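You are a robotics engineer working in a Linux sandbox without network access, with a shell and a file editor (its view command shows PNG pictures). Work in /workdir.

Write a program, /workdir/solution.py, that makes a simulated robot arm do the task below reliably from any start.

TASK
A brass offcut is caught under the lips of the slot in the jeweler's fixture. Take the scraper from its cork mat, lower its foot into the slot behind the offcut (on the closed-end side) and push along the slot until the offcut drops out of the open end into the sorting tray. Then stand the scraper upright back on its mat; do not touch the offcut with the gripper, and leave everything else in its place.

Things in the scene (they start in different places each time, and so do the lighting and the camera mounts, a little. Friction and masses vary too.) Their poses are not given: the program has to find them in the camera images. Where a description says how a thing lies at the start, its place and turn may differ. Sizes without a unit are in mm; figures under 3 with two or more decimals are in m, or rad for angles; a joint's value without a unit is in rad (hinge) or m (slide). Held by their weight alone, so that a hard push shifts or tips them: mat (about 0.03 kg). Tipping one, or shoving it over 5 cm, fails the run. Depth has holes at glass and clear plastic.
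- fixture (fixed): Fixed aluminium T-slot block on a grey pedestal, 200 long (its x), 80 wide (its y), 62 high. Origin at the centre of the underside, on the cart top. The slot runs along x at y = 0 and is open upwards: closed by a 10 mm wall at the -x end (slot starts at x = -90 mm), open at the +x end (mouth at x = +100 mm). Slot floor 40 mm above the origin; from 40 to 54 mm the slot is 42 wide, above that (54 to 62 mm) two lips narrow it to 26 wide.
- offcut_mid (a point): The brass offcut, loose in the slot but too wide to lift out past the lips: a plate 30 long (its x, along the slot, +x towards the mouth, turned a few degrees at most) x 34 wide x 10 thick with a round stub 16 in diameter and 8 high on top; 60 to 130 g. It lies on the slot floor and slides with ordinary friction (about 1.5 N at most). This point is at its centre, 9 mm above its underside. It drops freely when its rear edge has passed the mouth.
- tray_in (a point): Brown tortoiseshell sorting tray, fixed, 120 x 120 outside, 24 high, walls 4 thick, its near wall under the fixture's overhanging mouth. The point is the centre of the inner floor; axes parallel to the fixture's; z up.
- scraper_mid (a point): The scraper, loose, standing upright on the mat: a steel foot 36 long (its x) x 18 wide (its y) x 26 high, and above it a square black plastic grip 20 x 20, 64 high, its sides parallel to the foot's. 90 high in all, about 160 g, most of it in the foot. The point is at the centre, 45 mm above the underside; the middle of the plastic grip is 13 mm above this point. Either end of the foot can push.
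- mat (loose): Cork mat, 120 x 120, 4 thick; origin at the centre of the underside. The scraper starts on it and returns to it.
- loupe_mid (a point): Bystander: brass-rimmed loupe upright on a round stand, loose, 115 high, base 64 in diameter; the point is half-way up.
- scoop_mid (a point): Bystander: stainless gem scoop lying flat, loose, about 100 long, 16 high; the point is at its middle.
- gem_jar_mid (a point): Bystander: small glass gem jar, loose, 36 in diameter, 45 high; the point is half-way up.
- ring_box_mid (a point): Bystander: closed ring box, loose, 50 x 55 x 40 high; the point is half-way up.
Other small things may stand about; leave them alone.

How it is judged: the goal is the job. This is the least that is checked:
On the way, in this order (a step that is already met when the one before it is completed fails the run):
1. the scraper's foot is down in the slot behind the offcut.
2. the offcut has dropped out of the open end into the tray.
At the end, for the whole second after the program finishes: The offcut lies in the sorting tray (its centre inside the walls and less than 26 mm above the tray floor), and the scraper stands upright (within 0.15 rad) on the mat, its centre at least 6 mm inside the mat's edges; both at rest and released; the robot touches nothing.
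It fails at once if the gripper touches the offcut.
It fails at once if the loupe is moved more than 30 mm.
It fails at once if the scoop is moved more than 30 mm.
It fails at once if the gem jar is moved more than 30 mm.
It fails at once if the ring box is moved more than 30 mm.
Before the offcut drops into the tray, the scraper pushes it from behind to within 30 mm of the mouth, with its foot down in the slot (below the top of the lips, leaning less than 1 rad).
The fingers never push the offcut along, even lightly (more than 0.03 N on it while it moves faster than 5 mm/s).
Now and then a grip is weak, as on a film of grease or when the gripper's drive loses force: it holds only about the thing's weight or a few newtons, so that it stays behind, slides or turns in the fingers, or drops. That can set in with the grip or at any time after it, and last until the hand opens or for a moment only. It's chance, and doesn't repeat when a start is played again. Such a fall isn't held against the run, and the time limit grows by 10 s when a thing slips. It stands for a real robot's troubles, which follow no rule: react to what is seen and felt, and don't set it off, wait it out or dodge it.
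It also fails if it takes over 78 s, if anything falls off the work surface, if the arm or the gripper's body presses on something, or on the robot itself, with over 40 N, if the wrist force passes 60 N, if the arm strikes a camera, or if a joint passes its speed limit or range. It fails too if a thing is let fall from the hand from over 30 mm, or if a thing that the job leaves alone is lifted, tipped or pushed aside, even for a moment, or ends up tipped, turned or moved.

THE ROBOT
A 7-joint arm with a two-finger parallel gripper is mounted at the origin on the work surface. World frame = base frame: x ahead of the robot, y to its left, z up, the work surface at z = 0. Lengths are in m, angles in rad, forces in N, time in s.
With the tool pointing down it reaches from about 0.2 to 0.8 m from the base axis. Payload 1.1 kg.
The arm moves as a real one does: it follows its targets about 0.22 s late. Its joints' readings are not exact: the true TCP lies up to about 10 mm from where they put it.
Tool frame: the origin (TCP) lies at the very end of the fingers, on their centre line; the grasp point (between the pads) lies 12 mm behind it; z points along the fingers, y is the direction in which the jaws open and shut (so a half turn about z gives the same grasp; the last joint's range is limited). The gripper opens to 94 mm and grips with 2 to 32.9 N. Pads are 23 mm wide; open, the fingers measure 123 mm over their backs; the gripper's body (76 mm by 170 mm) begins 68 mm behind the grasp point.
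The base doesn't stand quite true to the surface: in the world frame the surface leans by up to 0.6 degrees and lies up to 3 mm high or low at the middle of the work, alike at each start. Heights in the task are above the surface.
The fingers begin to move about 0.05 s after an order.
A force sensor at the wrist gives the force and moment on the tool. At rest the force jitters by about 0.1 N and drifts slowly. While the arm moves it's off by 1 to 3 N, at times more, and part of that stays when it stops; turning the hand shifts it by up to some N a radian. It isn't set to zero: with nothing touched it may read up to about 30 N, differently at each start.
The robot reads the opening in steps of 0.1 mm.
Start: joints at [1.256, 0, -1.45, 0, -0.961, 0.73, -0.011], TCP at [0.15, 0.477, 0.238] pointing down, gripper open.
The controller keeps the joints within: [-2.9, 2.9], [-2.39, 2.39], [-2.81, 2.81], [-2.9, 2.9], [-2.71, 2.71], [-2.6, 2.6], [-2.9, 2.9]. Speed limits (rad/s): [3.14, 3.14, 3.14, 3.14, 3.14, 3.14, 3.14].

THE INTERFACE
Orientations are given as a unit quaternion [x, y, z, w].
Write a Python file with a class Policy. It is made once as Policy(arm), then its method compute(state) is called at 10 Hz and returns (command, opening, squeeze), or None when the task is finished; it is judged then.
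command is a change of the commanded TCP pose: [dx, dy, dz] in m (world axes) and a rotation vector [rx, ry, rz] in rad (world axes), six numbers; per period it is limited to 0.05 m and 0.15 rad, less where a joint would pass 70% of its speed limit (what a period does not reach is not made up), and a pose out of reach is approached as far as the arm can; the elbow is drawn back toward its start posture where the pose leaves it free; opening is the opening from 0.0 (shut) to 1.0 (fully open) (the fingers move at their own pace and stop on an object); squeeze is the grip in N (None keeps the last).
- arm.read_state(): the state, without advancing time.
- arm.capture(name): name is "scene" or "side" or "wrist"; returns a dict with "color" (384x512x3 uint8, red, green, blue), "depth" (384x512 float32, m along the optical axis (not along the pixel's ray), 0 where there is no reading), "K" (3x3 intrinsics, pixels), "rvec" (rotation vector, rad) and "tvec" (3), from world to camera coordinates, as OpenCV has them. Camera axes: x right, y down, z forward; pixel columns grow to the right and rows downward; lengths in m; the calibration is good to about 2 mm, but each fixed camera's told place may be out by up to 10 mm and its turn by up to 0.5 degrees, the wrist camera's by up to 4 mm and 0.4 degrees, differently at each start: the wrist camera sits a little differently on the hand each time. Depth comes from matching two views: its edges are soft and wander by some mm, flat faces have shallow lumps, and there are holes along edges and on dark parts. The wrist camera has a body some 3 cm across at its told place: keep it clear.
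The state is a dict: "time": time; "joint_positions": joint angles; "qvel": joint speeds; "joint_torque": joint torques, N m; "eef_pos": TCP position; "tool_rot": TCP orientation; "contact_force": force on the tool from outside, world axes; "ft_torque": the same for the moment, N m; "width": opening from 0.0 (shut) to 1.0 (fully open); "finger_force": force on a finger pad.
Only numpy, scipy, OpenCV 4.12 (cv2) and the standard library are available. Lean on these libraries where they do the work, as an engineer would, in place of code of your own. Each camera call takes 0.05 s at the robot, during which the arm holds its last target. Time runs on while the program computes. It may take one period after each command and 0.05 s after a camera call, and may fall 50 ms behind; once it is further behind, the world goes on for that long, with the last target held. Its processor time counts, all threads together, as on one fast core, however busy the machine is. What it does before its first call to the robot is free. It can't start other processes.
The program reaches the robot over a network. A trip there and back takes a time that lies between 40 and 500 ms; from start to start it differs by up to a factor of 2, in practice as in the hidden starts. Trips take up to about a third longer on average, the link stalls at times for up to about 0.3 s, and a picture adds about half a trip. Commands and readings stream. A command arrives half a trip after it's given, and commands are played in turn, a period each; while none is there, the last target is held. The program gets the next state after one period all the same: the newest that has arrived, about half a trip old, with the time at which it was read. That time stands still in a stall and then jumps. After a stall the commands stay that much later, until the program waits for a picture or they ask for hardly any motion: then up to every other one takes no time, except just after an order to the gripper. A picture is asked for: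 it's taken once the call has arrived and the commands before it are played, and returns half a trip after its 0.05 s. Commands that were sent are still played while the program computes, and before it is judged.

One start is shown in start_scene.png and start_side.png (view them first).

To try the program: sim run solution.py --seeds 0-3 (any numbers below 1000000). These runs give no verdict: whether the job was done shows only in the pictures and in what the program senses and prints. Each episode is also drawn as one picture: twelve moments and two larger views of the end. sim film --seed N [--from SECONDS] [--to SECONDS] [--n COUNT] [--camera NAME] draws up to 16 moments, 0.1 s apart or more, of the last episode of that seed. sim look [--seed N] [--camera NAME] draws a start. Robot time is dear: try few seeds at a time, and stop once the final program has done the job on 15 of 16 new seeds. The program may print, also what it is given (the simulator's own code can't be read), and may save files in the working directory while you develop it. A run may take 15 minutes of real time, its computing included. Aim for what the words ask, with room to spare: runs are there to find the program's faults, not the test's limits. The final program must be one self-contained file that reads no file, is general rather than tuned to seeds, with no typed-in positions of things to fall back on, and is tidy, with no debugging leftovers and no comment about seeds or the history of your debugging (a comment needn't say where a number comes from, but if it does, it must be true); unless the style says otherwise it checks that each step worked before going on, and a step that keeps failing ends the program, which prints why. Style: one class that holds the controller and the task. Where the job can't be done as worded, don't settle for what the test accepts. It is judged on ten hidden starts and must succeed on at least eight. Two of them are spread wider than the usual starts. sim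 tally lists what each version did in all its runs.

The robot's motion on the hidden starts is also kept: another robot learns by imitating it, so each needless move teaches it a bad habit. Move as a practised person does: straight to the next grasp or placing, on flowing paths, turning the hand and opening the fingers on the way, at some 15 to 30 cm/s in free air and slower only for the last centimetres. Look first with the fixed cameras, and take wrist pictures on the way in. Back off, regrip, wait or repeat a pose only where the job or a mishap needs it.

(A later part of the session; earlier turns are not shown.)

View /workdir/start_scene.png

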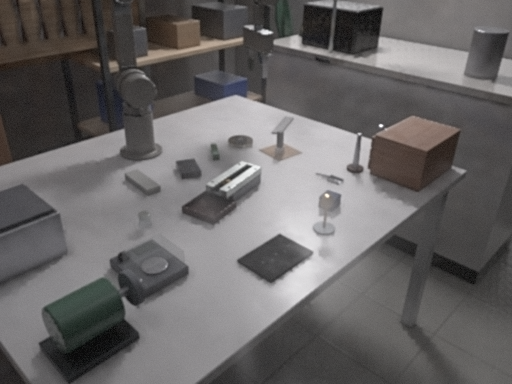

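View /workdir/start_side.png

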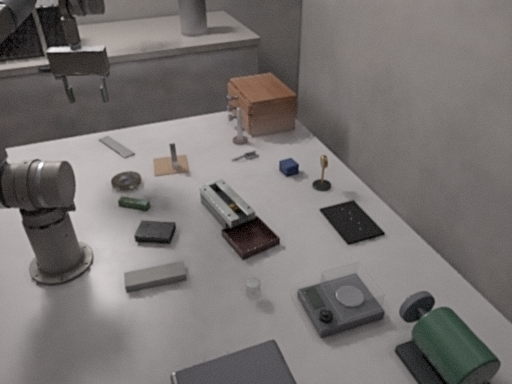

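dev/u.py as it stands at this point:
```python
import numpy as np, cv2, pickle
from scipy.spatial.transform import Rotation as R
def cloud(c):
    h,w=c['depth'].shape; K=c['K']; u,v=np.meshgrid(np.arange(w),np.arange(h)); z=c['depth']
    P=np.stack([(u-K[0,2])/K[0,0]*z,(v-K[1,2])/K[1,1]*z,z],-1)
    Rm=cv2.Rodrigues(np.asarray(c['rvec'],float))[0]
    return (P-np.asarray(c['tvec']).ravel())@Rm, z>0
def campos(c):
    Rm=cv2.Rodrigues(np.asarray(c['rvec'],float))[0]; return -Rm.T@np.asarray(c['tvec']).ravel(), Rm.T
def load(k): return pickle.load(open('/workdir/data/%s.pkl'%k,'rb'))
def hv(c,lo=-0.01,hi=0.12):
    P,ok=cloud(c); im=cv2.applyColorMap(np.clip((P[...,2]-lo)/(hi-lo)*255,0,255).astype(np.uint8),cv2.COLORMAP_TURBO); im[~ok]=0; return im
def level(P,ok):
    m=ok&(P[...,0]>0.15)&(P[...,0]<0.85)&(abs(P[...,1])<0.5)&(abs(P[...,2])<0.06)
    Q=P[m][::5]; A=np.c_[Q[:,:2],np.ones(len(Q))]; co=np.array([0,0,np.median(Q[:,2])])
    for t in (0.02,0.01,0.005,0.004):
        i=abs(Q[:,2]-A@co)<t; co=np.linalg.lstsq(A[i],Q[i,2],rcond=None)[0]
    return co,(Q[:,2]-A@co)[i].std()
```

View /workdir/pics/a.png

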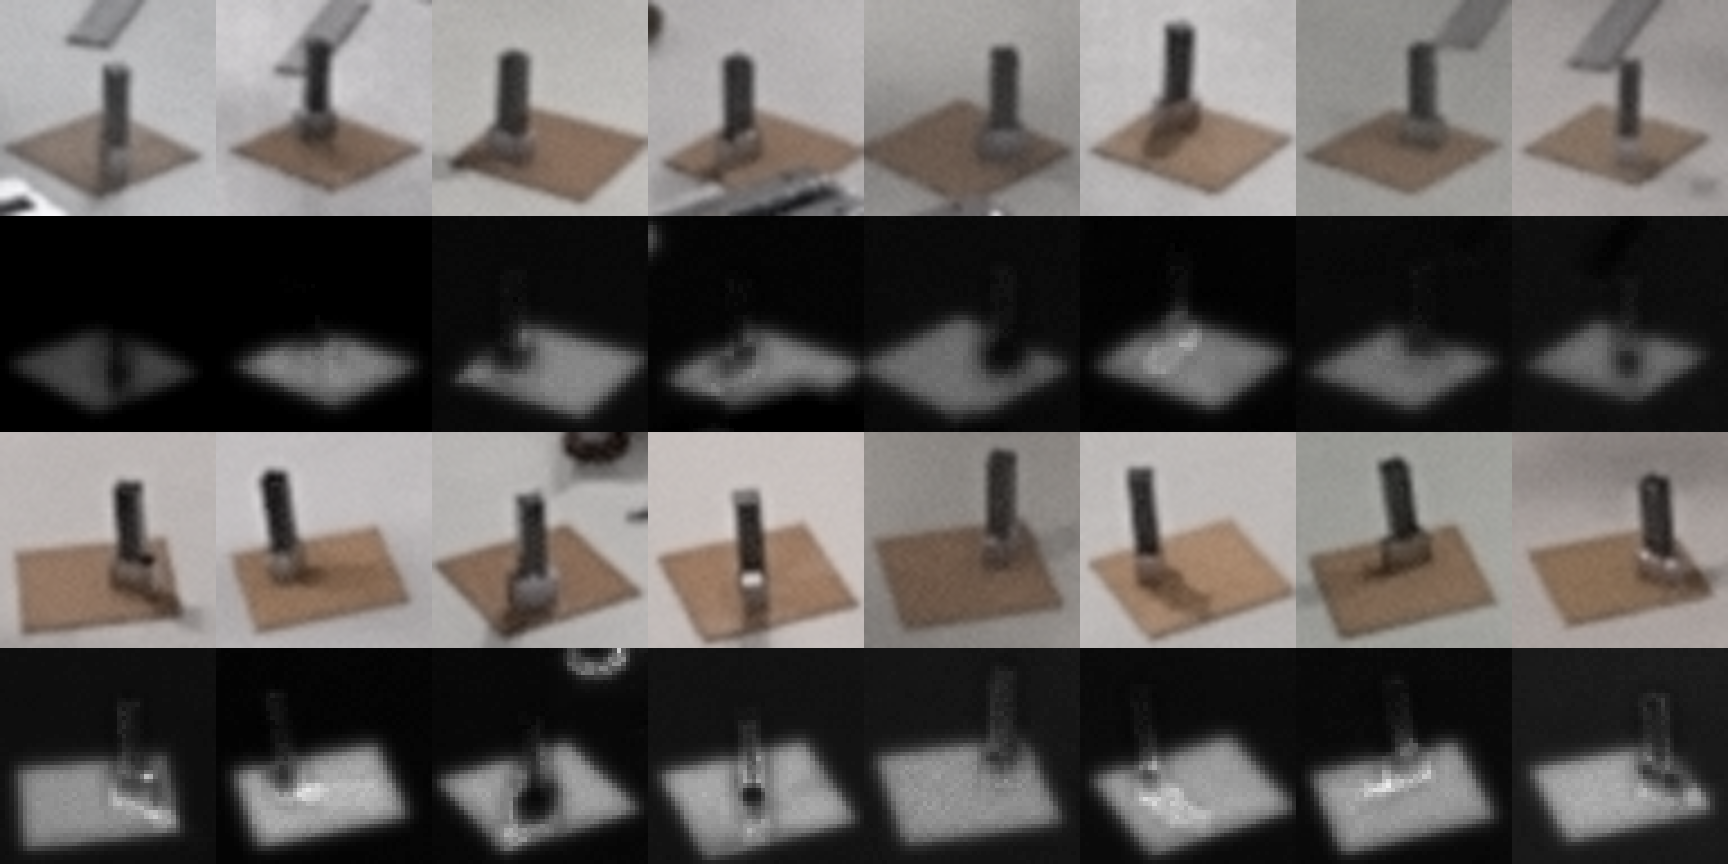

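```bash
cd /workdir/dev; cat > probe.py <<'E'
import numpy as np, cv2, pickle, glob, time
from scipy.spatial.transform import Rotation as R
def cloud(c):
    h,w=c['depth'].shape; K=c['K']; u,v=np.meshgrid(np.arange(w),np.arange(h)); z=c['depth']
    P=np.stack([(u-K[0,2])/K[0,0]*z,(v-K[1,2])/K[1,1]*z,z],-1)
    Rm=cv2.Rodrigues(np.asarray(c['rvec'],float))[0]
    return (P-np.asarray(c['tvec']).ravel())@Rm, z>0
def survey(c):
    P,ok=cloud(c)
    m=ok&(np.hypot(P[...,0],P[...,1])>0.15)&(P[...,0]>0)&(np.hypot(P[...,0],P[...,1])<0.9)&(P[...,2]>-0.06)
    Q=P[m];col=c['color'][m].astype(float)
    S=Q[abs(Q[:,2])<.06][::7];A=np.c_[S[:,:2],np.ones(len(S))]; co=np.array([0,0,np.median(S[:,2])])
    for t in (0.02,0.01,0.005,0.004):
        i=abs(S[:,2]-A@co)<t; co=np.linalg.lstsq(A[i],S[i,2],rcond=None)[0]
    h=Q[:,2]-Q[:,:2]@co[:2]-co[2]
    def blobs(sel):
        X=Q[sel,:2];ij=((X+1)/.004).astype(int);g=np.zeros((500,500),np.uint8);g[ij[:,0],ij[:,1]]=1
        n,l=cv2.connectedComponents(cv2.morphologyEx(g,cv2.MORPH_CLOSE,np.ones((5,5))));l=l[ij[:,0],ij[:,1]]
        return [X[l==k] for k in range(1,n) if (l==k).sum()>60]
    def rect(X):
        c,s,a=cv2.minAreaRect(X.astype(np.float32));a=np.radians(a)
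        return (np.array(c),np.array(s),a) if s[0]>s[1] else (np.array(c),np.array(s[::-1]),a+np.pi/2)
    fx=min((rect(X) for X in blobs(abs(h-.062)<.009)),key=lambda r:abs(r[1]-[.2,.08]).sum())
    ch=(col[:,0]-col[:,2])/(col.sum(1)+30);ch-=np.median(ch)
    mt=min((rect(X) for X in blobs((h<.012)&(ch>.04)&(col.sum(1)>150))),key=lambda r:abs(r[1]-[.12,.12]).sum())
    sc=np.median(Q[(np.linalg.norm(Q[:,:2]-mt[0],axis=1)<.08)&(h>.05)&(h<.1),:2],axis=0)
    return fx,mt,sc
def rot(p): return R.from_euler('ZY',[p[3],np.pi+p[4]])
class Policy:
    def __init__(s,arm): s.arm=arm;s.g=s.run();s.log=[];s.pics=[]
    def compute(s,st):
        s.st=st
        r=next(s.g,None)
        s.log.append((st,s.p.copy()))
        if r is None: pickle.dump((s.log,s.pics),open('/workdir/data/p%02d.pkl'%len(glob.glob('/workdir/data/p*.pkl')),'wb'))
        return r
    def pic(s):
        c=s.arm.capture('wrist');c['st']=s.arm.read_state();c['p']=s.p.copy();s.pics.append(c)
    def go(s,q,n,pics=(),op=.55):
        a=s.p.copy()
        for k in range(1,n+1):
            t=k/n;p=a+(np.array(q)-a)*t*t*(3-2*t)
            r=rot(p);tcp=p[:3]+r.apply([0,0,.012])
            cmd=np.r_[tcp-s.tcp,(r*s.r.inv()).as_rotvec()];s.tcp,s.r,s.p=tcp,r,p
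            yield cmd,op,20
            if k in pics: s.pic()
    def run(s):
        fx,mt,sc=survey(s.arm.capture('side'));print(fx,mt,sc)
        s.tcp=s.st['eef_pos'].copy();s.r=R.from_quat(s.st['tool_rot']);x=s.r.apply([-1,0,0])
        s.p=np.r_[s.tcp-s.r.apply([0,0,.012]),np.arctan2(x[1],x[0]),0]
        T=np.radians(25)
        yield from s.go([*sc,.17,.3,T],18,(6,9,18))
        yield from s.go(s.p,6,(6,))
        a=fx[2]
        if np.sin(a)>0:a-=np.pi
        a=(a+np.pi)%(2*np.pi)-np.pi;d=np.array([np.cos(a),np.sin(a)])
        yield from s.go([*(fx[0]-.06*d),.16,a,T],22,(14,22))
        yield from s.go(s.p,6,(6,))
        yield from s.go([*(fx[0]+.085*d),.16,a,T],14)
        yield from s.go(s.p,8,(8,))
E
python3 - <<'E'
from u import *
from probe import survey
import time
np.set_printoptions(precision=3,suppress=True)
for k in range(8):
  for n in('side','scene'):
    t=time.time()
    try: print(k,n,*survey(load('g%02d'%k)[n]),round(time.time()-t,3))
    except Exception as e: print(k,n,e)
E
cd ..; sim run dev/probe.py --seeds 0-1
```

```text
0 side (array([0.462, 0.057]), array([0.208, 0.075]), np.float64(1.2810956660452595)) (array([0.394, 0.341]), array([0.135, 0.118]), np.float64(1.4279892401874141)) [0.423 0.317] 0.038
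0 scene (array([0.463, 0.059]), array([0.189, 0.098]), np.float64(1.2563552989925868)) (array([0.386, 0.311]), array([0.133, 0.065]), np.float64(2.3829147843574368)) [0.426 0.326] 0.023
1 side (array([ 0.584, -0.022]), array([0.209, 0.089]), np.float64(1.809593859100977)) (array([0.374, 0.385]), array([0.125, 0.122]), np.float64(1.5645838377620143)) [0.355 0.397] 0.031
1 scene (array([ 0.583, -0.014]), array([0.214, 0.088]), np.float64(1.8608626728517152)) (array([0.376, 0.389]), array([0.122, 0.117]), np.float64(1.6034383947509698)) [0.346 0.406] 0.024
2 side (array([ 0.573, -0.082]), array([0.208, 0.086]), np.float64(1.606073990043172)) (array([0.554, 0.277]), array([0.127, 0.122]), np.float64(1.7171149577472167)) [0.537 0.242] 0.024
2 scene (array([ 0.563, -0.085]), array([0.205, 0.089]), np.float64(1.6144397363635459)) (array([ 0.579, -0.22 ]), array([0.118, 0.098]), np.float64(3.114572487485958)) [ 0.579 -0.167] 0.023
3 side (array([0.599, 0.07 ]), array([0.21 , 0.079]), np.float64(1.3206476029745713)) (array([0.479, 0.255]), array([0.129, 0.121]), np.float64(1.6149286511277925)) [0.47  0.224] 0.024
3 scene (array([0.587, 0.065]), array([0.201, 0.097]), np.float64(1.2986790539844533)) (array([0.464, 0.247]), array([0.15 , 0.107]), np.float64(0.9901176200787659)) [0.46  0.221] 0.021
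4 side (array([ 0.644, -0.025]), array([0.199, 0.081]), np.float64(1.3296106047812875)) (array([ 0.613, -0.161]), array([0.117, 0.116]), np.float64(1.2713767259631243)) [ 0.616 -0.109] 0.022
4 scene (array([ 0.647, -0.023]), array([0.201, 0.093]), np.float64(1.3423949764361585)) (array([0.518, 0.204]), array([0.129, 0.128]), np.float64(1.3789196981543772)) [0.546 0.215] 0.022
5 side (array([ 0.644, -0.057]), array([0.203, 0.083]), np.float64(1.4486641586780262)) (array([0.465, 0.269]), array([0.127, 0.125]), np.float64(1.6878838852406683)) [0.435 0.277] 0.024
5 scene (array([ 0.644, -0.063]), array([0.213, 0.091]), np.float64(1.5002763537618165)) (array([0.46 , 0.256]), array([0.12 , 0.115]), np.float64(0.11732366432116416)) [0.437 0.27 ] 0.02
6 side (array([0.61 , 0.021]), array([0.211, 0.082]), np.float64(1.3932859874967551)) (array([0.344, 0.301]), array([0.124, 0.121]), np.float64(1.5625427911025775)) [0.353 0.314] 0.025
6 scene (array([0.616, 0.022]), array([0.206, 0.084]), np.float64(1.4349331664136866)) (array([0.353, 0.309]), array([0.128, 0.115]), np.float64(1.5490745196797744)) [0.364 0.325] 0.023
7 side (array([ 0.636, -0.097]), array([0.207, 0.086]), np.float64(1.5024596132234633)) (array([0.371, 0.397]), array([0.132, 0.117]), np.float64(1.7598283332065616)) [0.4   0.373] 0.024
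7 scene (array([ 0.635, -0.104]), array([0.203, 0.087]), np.float64(1.5421297945051746)) (array([0.363, 0.385]), array([0.127, 0.108]), np.float64(0.11360956993066922)) [0.394 0.375] 0.021
seed 0: ran (10.21 s)
  peaks (forces smoothed over 0.04 s; joint_speed as a share of its limit): {'wrist_N': 0.91, 'joint_speed': 0.29}
  printed:
    (array([0.46008435, 0.05998139]), array([0.21313867, 0.07482471]), np.float64(1.2830255257291854)) (array([0.39332041, 0.33560944]), array([0.13019155, 0.11773837]), np.float64(1.4243295242174272)) [0.41941531 0.31747578]
seed 1: ran (10.12 s)
  peaks (forces smoothed over 0.04 s; joint_speed as a share of its limit): {'wrist_N': 1.01, 'joint_speed': 0.21}
  printed:
    (array([ 0.58632773, -0.02386191]), array([0.20830981, 0.08515005]), np.float64(1.820182587595132)) (array([0.37428093, 0.3862353 ]), array([0.13350148, 0.12348261]), np.float64(1.5645833051297962)) [0.35353839 0.39709359]
seed 0 drawn, picture: /workdir/pics/film_10_0.png
seed 1 drawn, picture: /workdir/pics/film_10_1.png
2 run
```

```bash
cd /workdir/dev; python3 - <<'E'
from u import *
from probe import rot
np.set_printoptions(precision=4,suppress=True,linewidth=200)
log,pics=load('p00')
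for i,(st,p) in enumerate(log):
    r=R.from_quat(st['tool_rot']);g=st['eef_pos']-r.apply([0,0,.012])
    print(i,round(st['time'],2),p[:3],(g-p[:3])*1000,((r*rot(p).inv()).as_rotvec()).round(3),st['contact_force'].round(1),round(st['width'],2))
print(log[-1][0]['joint_positions'],log[22][0]['joint_positions'])
rows=[]
for k in('p00','p01'):
  log,pics=load(k)
  for c in pics:
    p,Rc=campos(c);st=c['st'];Rt=R.from_quat(st['tool_rot']).as_matrix();P,ok=cloud(c);co,s=level(P,ok)
    print(round(st['time'],2),(Rt.T@(p-st['eef_pos'])),co,s, np.linalg.norm(st['qvel']).round(2))
  rows+= [np.hstack([c['color'][...,::-1] for c in pics[:4]]),np.hstack([c['color'][...,::-1] for c in pics[4:]])]
cv2.imwrite('../pics/a.png',np.vstack(rows))
cv2.imwrite('../pics/b.png',np.vstack([np.hstack([hv(c) for c in pics[:4]]),np.hstack([hv(c) for c in pics[4:]])]))
E
```

View /workdir/pics/a.png

View /workdir/pics/b.png

View /workdir/pics/film_10_0.png

```text
0 0.0 [0.1512 0.476  0.249 ] [-1.8202  0.7098  0.7104] [ 0.002 -0.001  0.009] [  1.7 -10.7  -4.8] 1.0
1 0.22 [0.1564 0.474  0.2469] [-6.9964  2.7274  2.733 ] [ 0.012 -0.004  0.033] [  1.7 -10.6  -4.7] 1.0
2 0.32 [0.1645 0.4708 0.2438] [-15.1203   5.8901   5.8991] [ 0.029 -0.01   0.072] [  1.7 -10.7  -4.8] 0.9
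3 0.42 [0.1752 0.4667 0.2396] [-25.7701  10.0442  10.0588] [ 0.05  -0.019  0.12 ] [  1.8 -10.4  -4.9] 0.69
4 0.52 [0.1879 0.4617 0.2346] [-36.4906  13.5448  14.1687] [ 0.07  -0.03   0.166] [  0.8 -10.3  -4.4] 0.57
5 0.62 [0.2023 0.4561 0.229 ] [-44.8124  16.9699  17.458 ] [ 0.085 -0.041  0.207] [  1.1 -10.3  -5. ] 0.55
6 0.72 [0.218  0.4499 0.2229] [-51.2413  20.3212  20.5743] [ 0.097 -0.055  0.242] [  1.4 -10.6  -5.6] 0.55
7 0.97 [0.2345 0.4435 0.2164] [-38.5723  16.0544  15.4986] [ 0.071 -0.051  0.189] [  2.2 -10.9  -5. ] 0.55
8 1.07 [0.2515 0.4369 0.2098] [-50.293   20.2216  20.0759] [ 0.087 -0.069  0.242] [  0.5 -10.4  -4.4] 0.55
9 1.18 [0.2684 0.4303 0.2032] [-59.8294  23.8999  24.7064] [ 0.098 -0.086  0.282] [ -0.2 -10.6  -5.1] 0.55
10 1.43 [0.2849 0.4238 0.1968] [-42.8866  16.1925  16.9366] [ 0.059 -0.068  0.204] [  2.6 -10.1  -5.6] 0.55
11 1.53 [0.3006 0.4177 0.1907] [-52.0963  19.0211  20.446 ] [ 0.066 -0.085  0.244] [  0.  -10.5  -4.3] 0.55
12 1.63 [0.315  0.4121 0.185 ] [-57.2128  21.9719  23.642 ] [ 0.07  -0.098  0.266] [-0.3 -9.9 -4.7] 0.55
13 1.73 [0.3278 0.4071 0.1801] [-56.4345  22.0677  23.4721] [ 0.063 -0.101  0.262] [  0.1 -10.2  -4.7] 0.55
14 1.83 [0.3384 0.403  0.1759] [-52.0808  20.4421  21.4201] [ 0.052 -0.096  0.242] [  0.3 -10.4  -3.2] 0.55
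15 1.93 [0.3465 0.3998 0.1727] [-45.4544  17.8546  18.5586] [ 0.041 -0.086  0.212] [  1.2 -10.3  -4.7] 0.55
16 2.03 [0.3517 0.3978 0.1707] [-37.2034  14.562   15.2641] [ 0.03  -0.072  0.173] [  0.2 -10.3  -4.4] 0.55
17 2.13 [0.3535 0.3971 0.17  ] [-26.878   10.4758  11.235 ] [ 0.02  -0.052  0.125] [-0.7 -9.8 -4.5] 0.55
18 2.23 [0.3535 0.3971 0.17  ] [-16.525    6.3795   7.1686] [ 0.011 -0.033  0.077] [  1.3 -10.5  -4.7] 0.55
19 2.49 [0.3535 0.3971 0.17  ] [-1.8622  0.8415  1.6154] [ 0.002 -0.006  0.01 ] [ -0.  -10.5  -4.4] 0.55
20 2.59 [0.3535 0.3971 0.17  ] [-0.61    0.5026  1.3609] [ 0.001 -0.004  0.004] [ -0.2 -10.4  -4.4] 0.55
21 2.69 [0.3535 0.3971 0.17  ] [-0.2316  0.515   1.3447] [ 0.001 -0.003  0.002] [ -0.3 -10.6  -4.3] 0.55
22 2.79 [0.3535 0.3971 0.17  ] [-0.1092  0.5418  1.2587] [ 0.001 -0.002  0.001] [ -0.3 -10.6  -4.4] 0.55
23 2.89 [0.3535 0.3971 0.17  ] [-0.0445  0.5199  1.1291] [ 0.001 -0.002  0.001] [ -0.4 -10.6  -4.3] 0.55
24 2.99 [0.3548 0.3949 0.1699] [-1.2886  2.6855  1.08  ] [ 0.001 -0.002  0.01 ] [ -0.5 -10.6  -4.4] 0.55
25 3.25 [0.3586 0.3886 0.1698] [-4.928   8.9102  1.1558] [ 0.001 -0.002  0.038] [ -0.2 -10.5  -4.4] 0.55
26 3.35 [0.3646 0.3787 0.1695] [-10.7609  18.7553   1.4199] [ 0.    -0.002  0.082] [ -0.6 -10.7  -4.3] 0.55
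27 3.45 [0.3725 0.3655 0.1691] [-17.7043  31.1408   1.8409] [ 0.    -0.002  0.135] [ -0.6 -10.2  -4. ] 0.55
28 3.55 [0.3822 0.3494 0.1687] [-24.1853  44.6841   1.8359] [ 0.    -0.001  0.19 ] [-0.3 -9.9 -4.7] 0.55
29 3.65 [0.3933 0.3309 0.1682] [-30.7568  56.3525   0.7332] [ 0.    -0.002  0.241] [ -0.6 -10.3  -5.2] 0.55
30 3.75 [0.4057 0.3103 0.1676] [-36.9194  66.5209   1.1792] [ 0.001 -0.003  0.288] [  0.5 -10.1  -4.5] 0.55
31 3.85 [0.419  0.2881 0.167 ] [-42.6795  75.6608   2.1562] [ 0.001 -0.004  0.33 ] [ -0.4 -10.   -4.8] 0.55
32 3.95 [0.4331 0.2646 0.1663] [-47.1562  83.4757   2.5785] [ 0.    -0.004  0.364] [ -2.2 -10.7  -6. ] 0.55
33 4.05 [0.4477 0.2404 0.1657] [-50.6265  89.5261   2.8032] [ 0.    -0.004  0.391] [-1.  -9.6 -4. ] 0.55
34 4.15 [0.4625 0.2157 0.165 ] [-53.091   93.8916   2.9718] [-0.    -0.004  0.411] [ -1.1 -10.7  -3.8] 0.55
35 4.25 [0.4774 0.191  0.1643] [-54.6202  96.6035   3.1101] [-0.001 -0.004  0.423] [ -1.6 -11.2  -4.7] 0.55
36 4.35 [0.4919 0.1668 0.1637] [-55.6747  97.4826   3.2119] [-0.002 -0.003  0.428] [ -1.2 -10.5  -3.6] 0.55
37 4.45 [0.506  0.1433 0.163 ] [-56.3635  96.6334   3.3056] [-0.002  0.     0.427] [ -2.4 -10.1  -3.6] 0.55
38 4.55 [0.5194 0.1211 0.1624] [-55.6662  94.4021   3.2388] [-0.002  0.002  0.418] [-0.8 -9.7 -3.3] 0.55
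39 4.81 [0.5317 0.1005 0.1618] [-33.9427  56.8829   2.0214] [-0.003  0.002  0.256] [ -2.4 -10.2  -3.9] 0.55
40 4.91 [0.5429 0.082  0.1613] [-39.2632  65.2309   2.3725] [-0.002  0.002  0.292] [-3.3 -9.  -4.5] 0.55
41 5.01 [0.5525 0.0659 0.1609] [-41.0131  69.5056   3.2672] [-0.001  0.001  0.305] [-3.5 -8.6 -3.8] 0.55
42 5.11 [0.5605 0.0527 0.1605] [-38.9093  65.5586   4.2222] [-0.002 -0.001  0.286] [-2.9 -8.6 -4.2] 0.55
43 5.21 [0.5664 0.0427 0.1602] [-34.9297  57.099    4.4868] [-0.002 -0.002  0.249] [-2.9 -8.4 -4.3] 0.55
44 5.31 [0.5702 0.0365 0.1601] [-29.7786  45.988    2.9928] [-0.002  0.002  0.2  ] [-3.7 -8.5 -4.4] 0.55
45 5.41 [0.5715 0.0343 0.16  ] [-22.2203  32.8854   2.4134] [-0.002  0.002  0.142] [-3.7 -8.8 -5.1] 0.55
46 5.51 [0.5715 0.0343 0.16  ] [-14.327   20.4538   2.1808] [-0.002  0.001  0.088] [-3.1 -8.3 -4.1] 0.55
47 5.77 [0.5715 0.0343 0.16  ] [-2.2116  2.9571  1.0011] [-0.002  0.     0.012] [-3.3 -7.9 -4.3] 0.55
48 5.87 [0.5715 0.0343 0.16  ] [-0.9719  1.4497  0.8511] [-0.002  0.     0.005] [-3.1 -7.9 -4.2] 0.55
49 5.97 [0.5715 0.0343 0.16  ] [-0.3731  0.9708  0.8444] [-0.002  0.     0.002] [-3.8 -7.7 -4.3] 0.55
50 6.07 [0.5715 0.0343 0.16  ] [0.084  0.7315 0.8705] [-0.002 -0.001  0.001] [-3.4 -7.8 -4.1] 0.55
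51 6.17 [0.5715 0.0343 0.16  ] [0.4523 0.5799 0.8773] [-0.002 -0.001  0.   ] [-3.5 -7.9 -4.3] 0.55
52 6.27 [0.572  0.0322 0.16  ] [0.2715 2.4575 0.8749] [-0.002 -0.002 -0.   ] [-3.7 -7.6 -4.2] 0.55
53 6.53 [0.5735 0.0265 0.16  ] [-0.7194  7.9772  0.8817] [-0.002 -0.003 -0.001] [-3.3 -7.9 -4.3] 0.55
54 6.62 [0.5757 0.0177 0.16  ] [-3.4584 16.8102  0.8681] [-0.002 -0.002 -0.001] [-3.3 -7.4 -4.3] 0.55
55 6.72 [0.5786 0.0064 0.16  ] [-6.09   27.2211  0.8973] [-0.002 -0.001 -0.002] [-3.5 -7.8 -4. ] 0.55
56 6.83 [ 0.582  -0.0067  0.16  ] [-7.9709 37.4387  0.9286] [-0.002 -0.003 -0.002] [-3.2 -7.3 -4.6] 0.55
57 6.92 [ 0.5856 -0.021   0.16  ] [-10.3396  46.4107   1.2433] [ 0.    -0.003 -0.001] [-3.7 -7.2 -4.4] 0.55
58 7.03 [ 0.5894 -0.036   0.16  ] [-12.1263  53.4646   1.5642] [ 0.003 -0.002 -0.001] [-3.4 -7.7 -4.1] 0.55
59 7.12 [ 0.5932 -0.0509  0.16  ] [-13.8127  57.0566   1.3537] [0.002 0.    0.   ] [-3.7 -7.  -3.6] 0.55
60 7.22 [ 0.5969 -0.0653  0.16  ] [-15.1284  58.0804   1.0611] [0.001 0.003 0.001] [-3.8 -8.1 -5. ] 0.55
61 7.33 [ 0.6002 -0.0784  0.16  ] [-14.4585  56.6914   0.9186] [0.    0.002 0.001] [-3.7 -8.3 -4. ] 0.55
62 7.42 [ 0.6031 -0.0896  0.16  ] [-13.2475  53.0304   0.8979] [-0.001  0.001  0.   ] [-3.5 -7.9 -4.2] 0.55
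63 7.53 [ 0.6053 -0.0984  0.16  ] [-11.6043  47.1068   0.8396] [-0.001  0.    -0.   ] [-3.8 -8.2 -4.4] 0.55
64 7.62 [ 0.6068 -0.1042  0.16  ] [-9.4477 38.8448  0.7896] [-0.001  0.    -0.   ] [-3.7 -8.  -4.5] 0.55
65 7.72 [ 0.6073 -0.1062  0.16  ] [-6.7582 28.2367  0.7457] [-0.002 -0.    -0.001] [-3.  -8.1 -3.9] 0.55
66 7.82 [ 0.6073 -0.1062  0.16  ] [-4.2519 18.3171  0.7236] [-0.002 -0.    -0.001] [-3.8 -7.8 -3.3] 0.55
67 7.92 [ 0.6073 -0.1062  0.16  ] [-2.0191  9.3072  0.6863] [-0.002 -0.    -0.001] [-3.5 -8.4 -3.9] 0.55
68 8.03 [ 0.6073 -0.1062  0.16  ] [-0.7896  4.1785  0.6773] [-0.002 -0.    -0.001] [-3.3 -7.5 -4.1] 0.55
69 8.12 [ 0.6073 -0.1062  0.16  ] [-0.2257  1.8502  0.7782] [-0.002 -0.    -0.001] [-3.  -7.8 -4.1] 0.55
70 8.22 [ 0.6073 -0.1062  0.16  ] [-0.0212  1.0568  0.9359] [-0.002 -0.    -0.   ] [-3.4 -7.7 -4.1] 0.55
71 8.32 [ 0.6073 -0.1062  0.16  ] [0.0934 0.8043 1.0337] [-0.002 -0.001  0.   ] [-3.3 -7.6 -4.1] 0.55
72 8.43 [ 0.6073 -0.1062  0.16  ] [0.1288 0.6789 1.0179] [-0.002 -0.001  0.   ] [-3.4 -7.8 -4.1] 0.55
73 8.53 [ 0.6073 -0.1062  0.16  ] [0.1581 0.5925 0.9696] [-0.002 -0.     0.   ] [-3.3 -7.7 -4.2] 0.55
74 8.62 [ 0.6073 -0.1062  0.16  ] [0.1571 0.5459 0.9038] [-0.002 -0.     0.   ] [-3.2 -7.8 -4.1] 0.55
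[-0.39    0.5614 -1.0522  0.3529 -0.817   0.9677  0.962 ] [ 0.7106  0.4645 -1.1371  0.1804 -0.9221  1.0142  0.4404]
0.88 [-0.0603  0.0174 -0.1582] [-0.0145 -0.0071  0.0071] 0.001404238921407892 0.54
1.33 [-0.0566  0.0204 -0.1591] [-0.0155 -0.0059  0.0071] 0.0013911034068297308 0.69
2.39 [-0.0592  0.0093 -0.1537] [-0.0193  0.0004  0.0075] 0.0015724805277754301 0.24
3.15 [-0.0652  0.0033 -0.1531] [-0.02    0.0008  0.0077] 0.0015807995824147721 0.0
4.71 [-0.0443  0.0217 -0.144 ] [-0.0229  0.0059  0.0079] 0.0008202498745882384 0.74
5.67 [-0.0587  0.004  -0.1505] [-0.0202  0.0104  0.0071] 0.0007676580441638714 0.19
6.42 [-0.0652  0.0031 -0.153 ] [-0.02    0.0105  0.0071] 0.0007601282585037285 0.01
8.78 [-0.0652  0.0032 -0.1531] [-0.0161  0.0073  0.0062] 0.0015852835241863333 0.0
0.9 [-0.0621  0.0243 -0.1589] [-0.0168 -0.0074  0.0082] 0.0014506209378582127 0.5
1.38 [-0.0556  0.031  -0.1602] [-0.0187 -0.0044  0.008 ] 0.0013753974374142836 0.67
2.43 [-0.0582  0.0117 -0.1532] [-0.0221  0.0026  0.0088] 0.0013298114536721638 0.3
3.19 [-0.0652  0.0033 -0.1531] [-0.0226  0.003   0.009 ] 0.0012818266761424196 0.0
4.77 [-0.0527  0.0219 -0.1477] [-0.0185  0.0081  0.0063] 0.0008252655162412657 1.18
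5.72 [-0.0624  0.0057 -0.1519] [-0.0159  0.0078  0.0055] 0.0008178307531622295 0.32
6.5 [-0.0653  0.0032 -0.153 ] [-0.0159  0.0076  0.0055] 0.000856461606863613 0.01
8.88 [-0.0652  0.0031 -0.1531] [-0.0162  0.0076  0.0071] 0.001481246358308525 0.02
```

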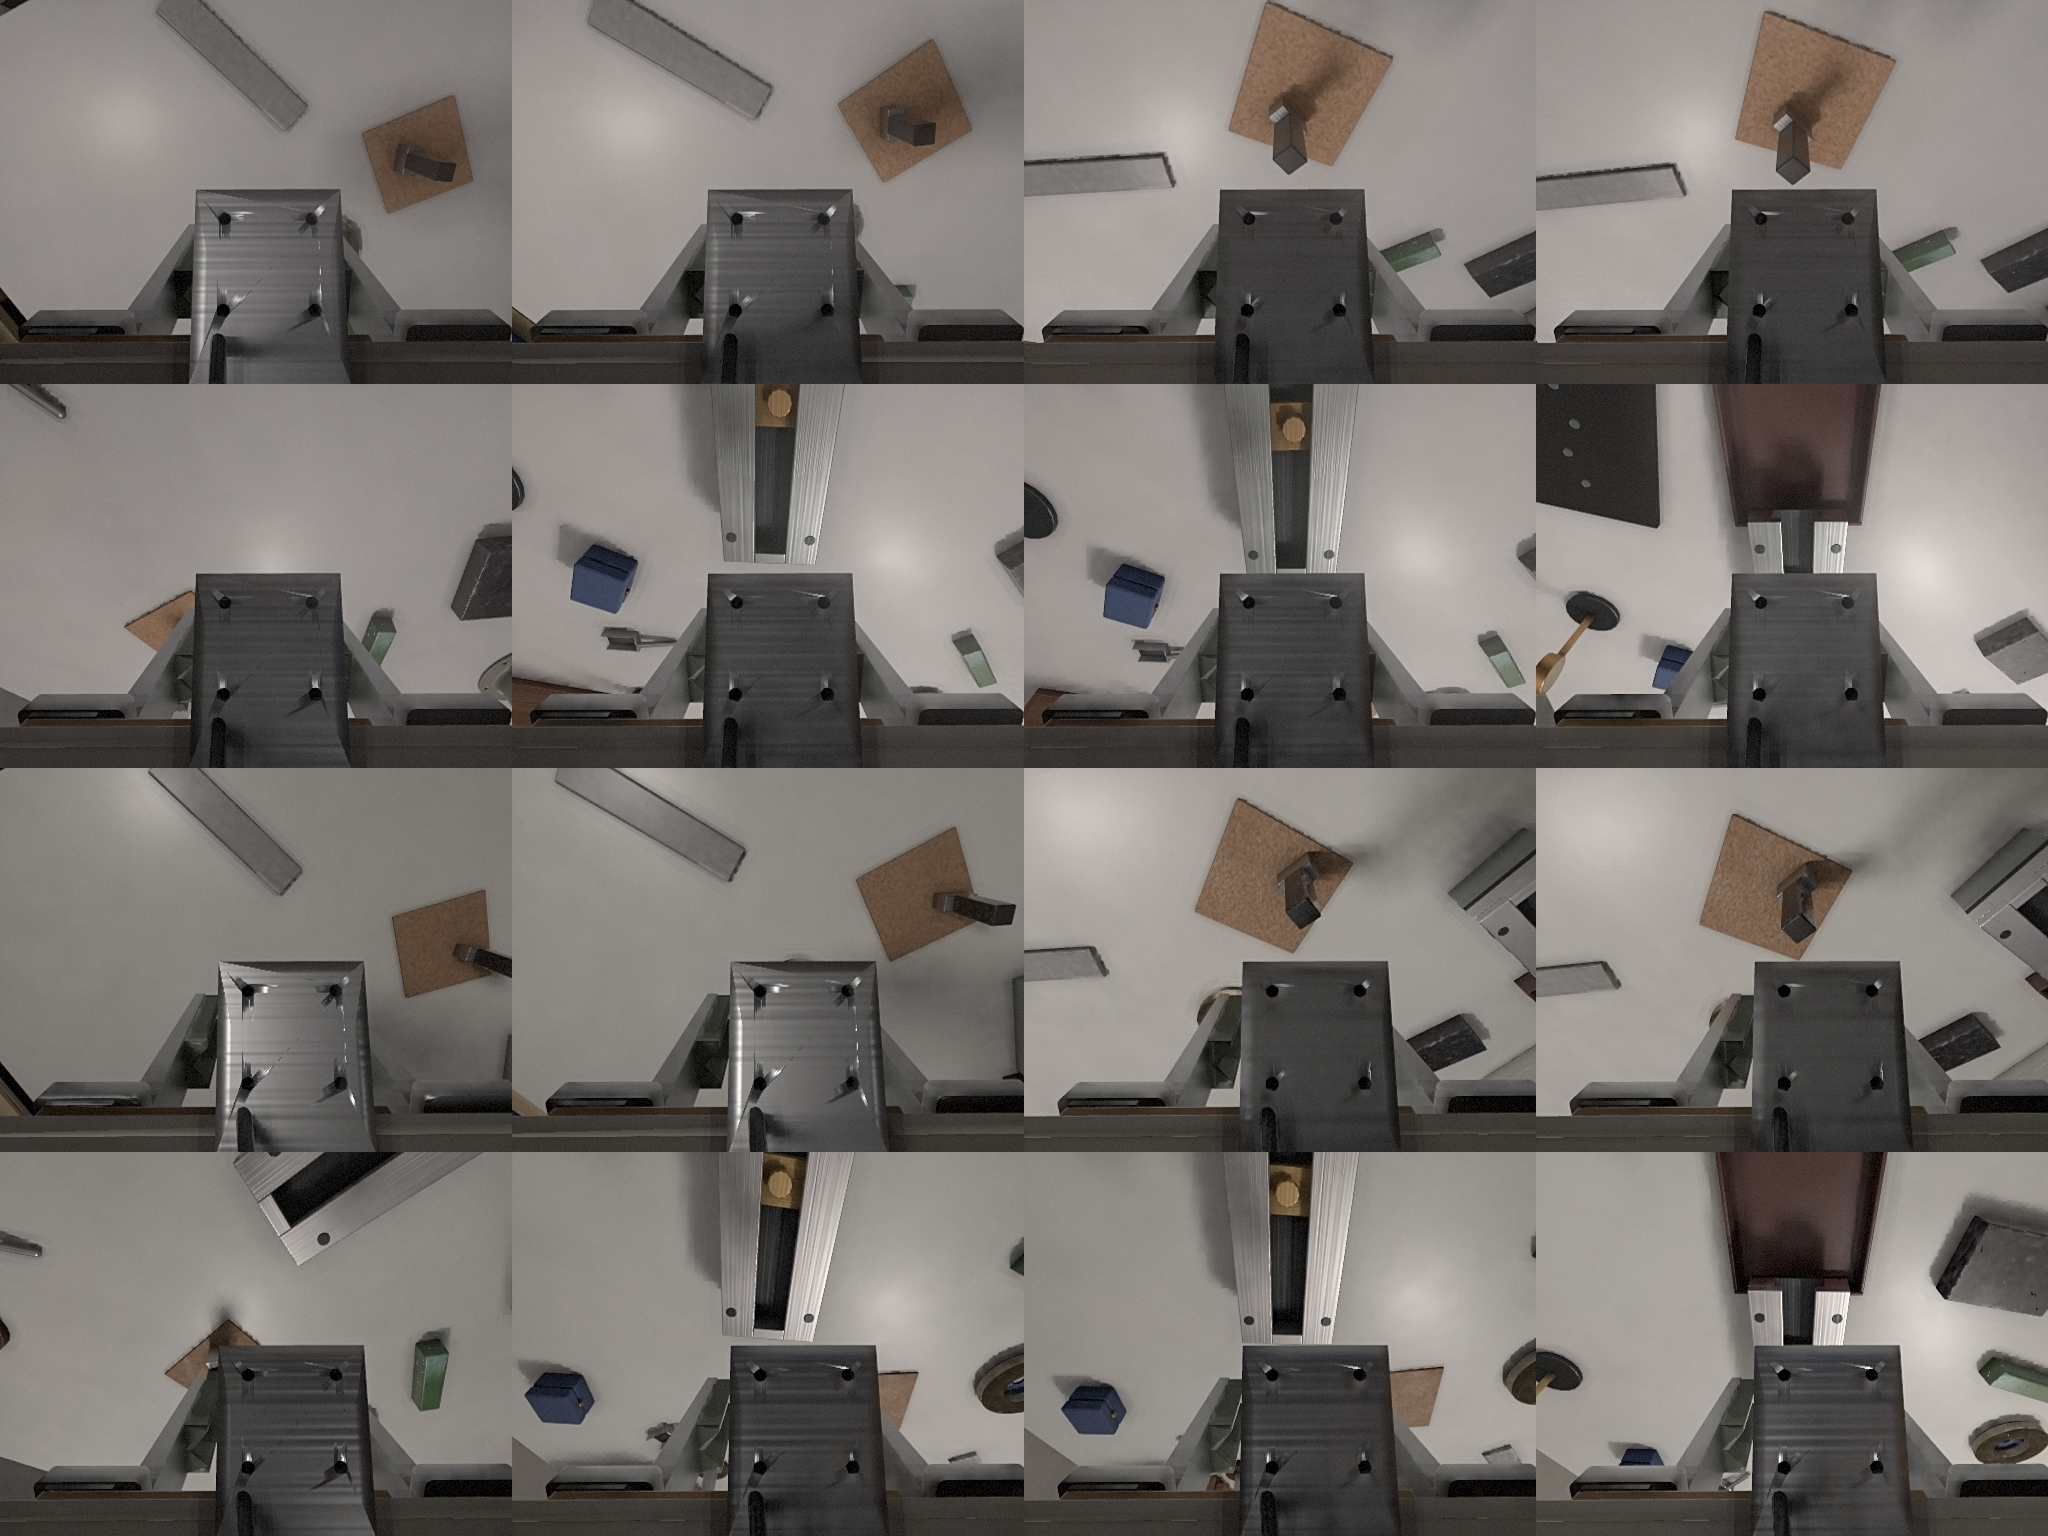

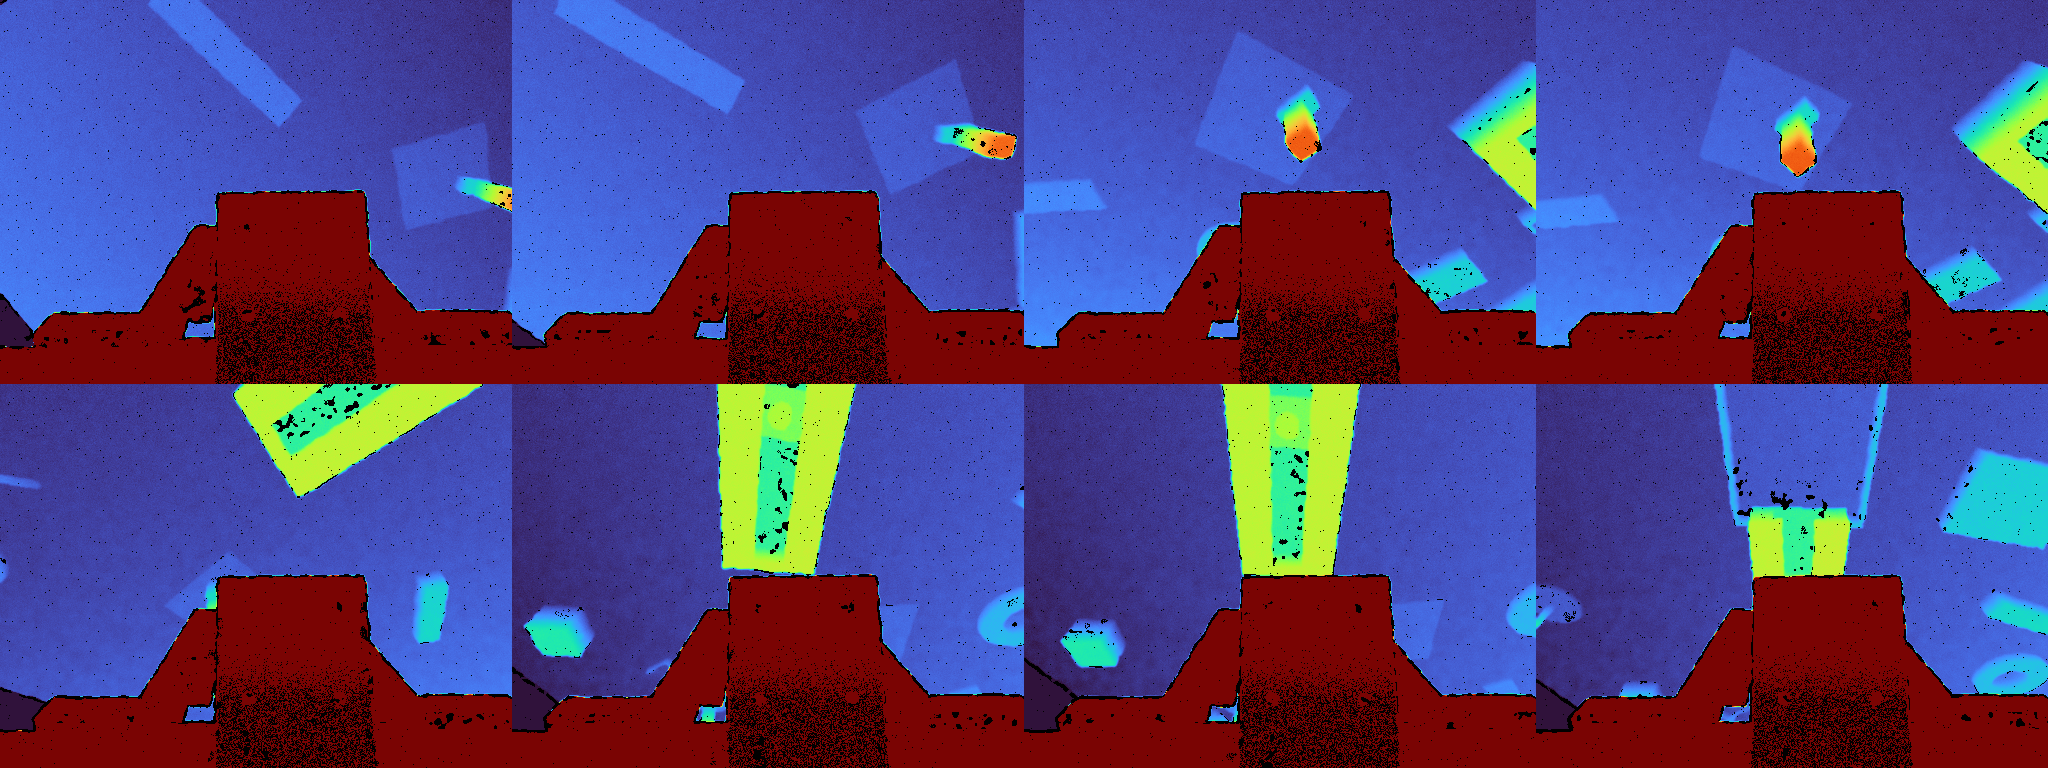

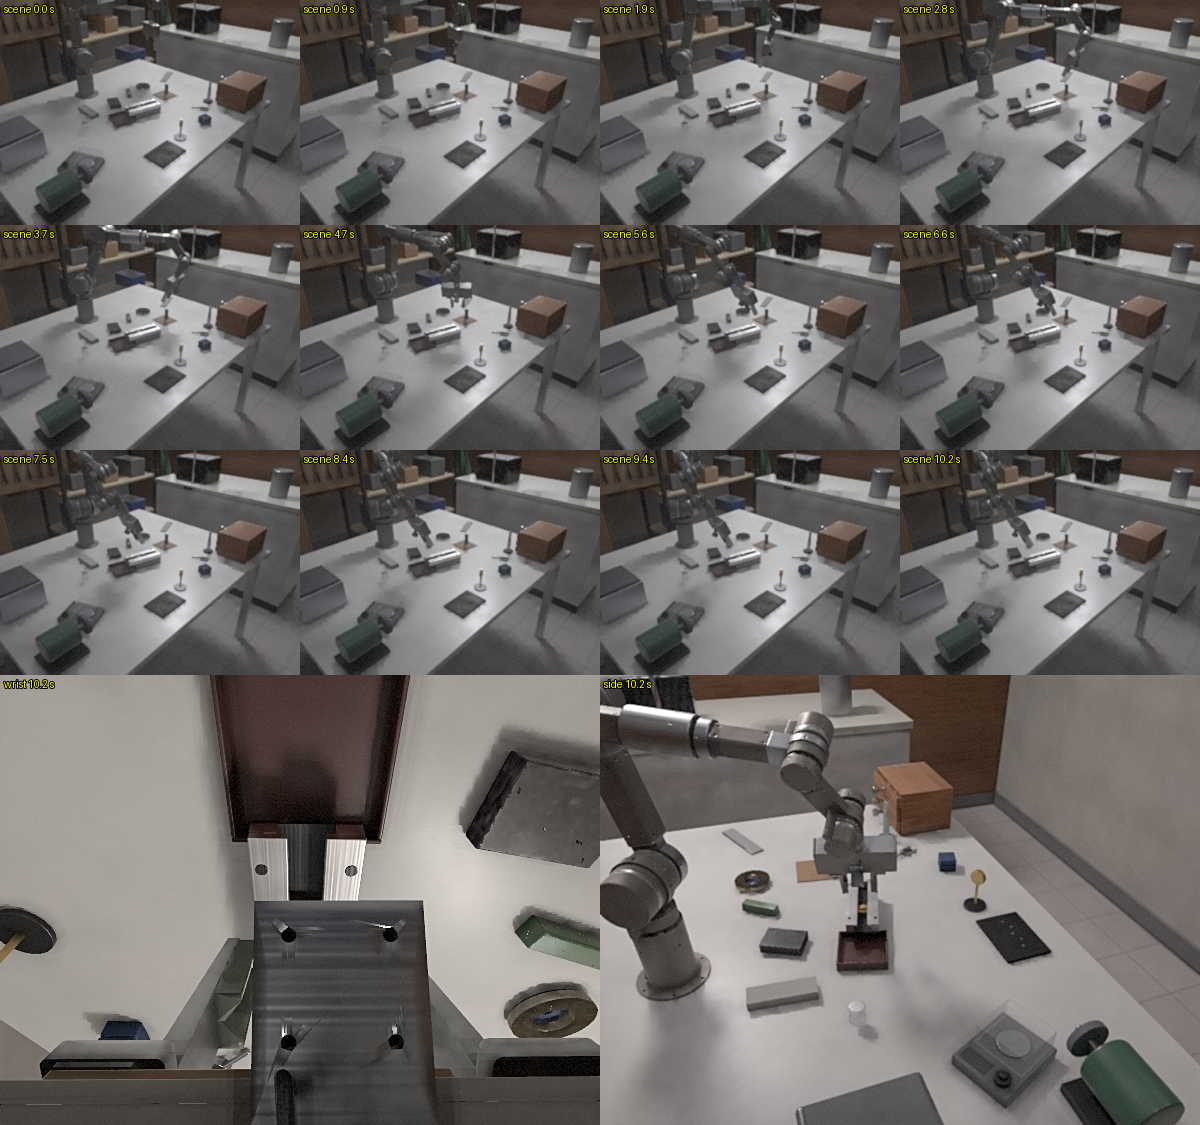

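```bash
cd /workdir/dev; python3 - <<'E'
from u import *
np.set_printoptions(precision=1,suppress=True,linewidth=200)
rows=[]
for k in range(8):
    d=load('g%02d'%k); c=d['wrist'];P,ok=cloud(c)
    z=c['depth'];ok&=(cv2.dilate(z,np.ones((3,3)))-cv2.erode(np.where(z>0,z,9).astype(np.float32),np.ones((3,3))))<.006
    T=((P-d['state']['eef_pos'])@R.from_quat(d['state']['tool_rot']).as_matrix())[ok]*1000
    F=T[(T[:,2]>-75)&(T[:,2]<12)&(abs(T[:,0])<25)&(abs(T[:,1])<75)]
    out=[]
    for s in(1,-1):
        G=F[F[:,1]*s>0]; H=G[(G[:,2]>-60)&(G[:,2]<-15)]
        out+=[*np.percentile(H[:,1]*s,[3,98]),*np.percentile(H[:,0],[10,98]),np.percentile(G[:,2],99.7)]
    b=(z>0)&(z<.08); print(k,np.array(out), np.argmax(b[:,300]), np.nonzero(b[215])[0][[0,-1]])
    if k<3:
        im=np.zeros((450,1500,3),np.uint8)
        for p in F:
            im[int((p[2]+76)*5),int((p[1]+75)*5)]=255; im[int((p[0]+25)*8),750+int((p[1]+75)*5)]=255
        rows.append(im)
cv2.imwrite('../pics/a.png',np.vstack(rows))
d=load('g00');P,ok=cloud(d['side']);co,_=level(P,ok);h=P[...,2]-P[...,:2]@co[:2]-co[2]
for n,(u,v) in dict(box=(265,90),mandrel=(241,110),loupe=(321,172)).items():
    w=h[v-8:v+8,u-4:u+4][ok[v-8:v+8,u-4:u+4]];i=w.argmax();print(n,w.max(),P[v-8:v+8,u-4:u+4][ok[v-8:v+8,u-4:u+4]][i]*1000)
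E
```

View /workdir/pics/a.png

```text
0 [44.2 56.9 -8.4 11.5 -7.  49.7 62.1 -8.7 11.3 -7.8] 193 [219 365]
1 [48.2 61.  -9.  10.8 -5.8 45.7 58.2 -9.2 10.8 -5.7] 189 [196 341]
2 [ 45.2  57.8 -11.    8.9  -8.4  48.2  60.7 -11.2   8.7  -8.3] 181 [210 360]
3 [44.9 57.6 -7.9 12.1 -5.4 48.8 61.4 -7.7 12.3 -6.2] 196 [213 355]
4 [ 45.7  58.4 -11.    8.9  -2.6  48.6  61.3 -11.6   8.3  -2.3] 174 [212 351]
5 [ 44.5  57.1 -13.7   6.   -5.1  49.1  61.6 -13.4   6.5  -6.4] 165 [216 361]
6 [ 46.5  59.1 -10.5   9.3  -6.6  46.9  59.3 -11.    9.   -6.8] 182 [201 349]
7 [ 44.1  56.7 -10.6   9.2  -8.6  49.4  61.8 -10.8   9.3 -11.3] 185 [216 367]
box 0.15284759158184738 [829.1 622.3 155.9]
mandrel 0.1278968228443032 [660.1 461.3 131.7]
loupe 0.11448495213888854 [768.    4.5 112. ]
```

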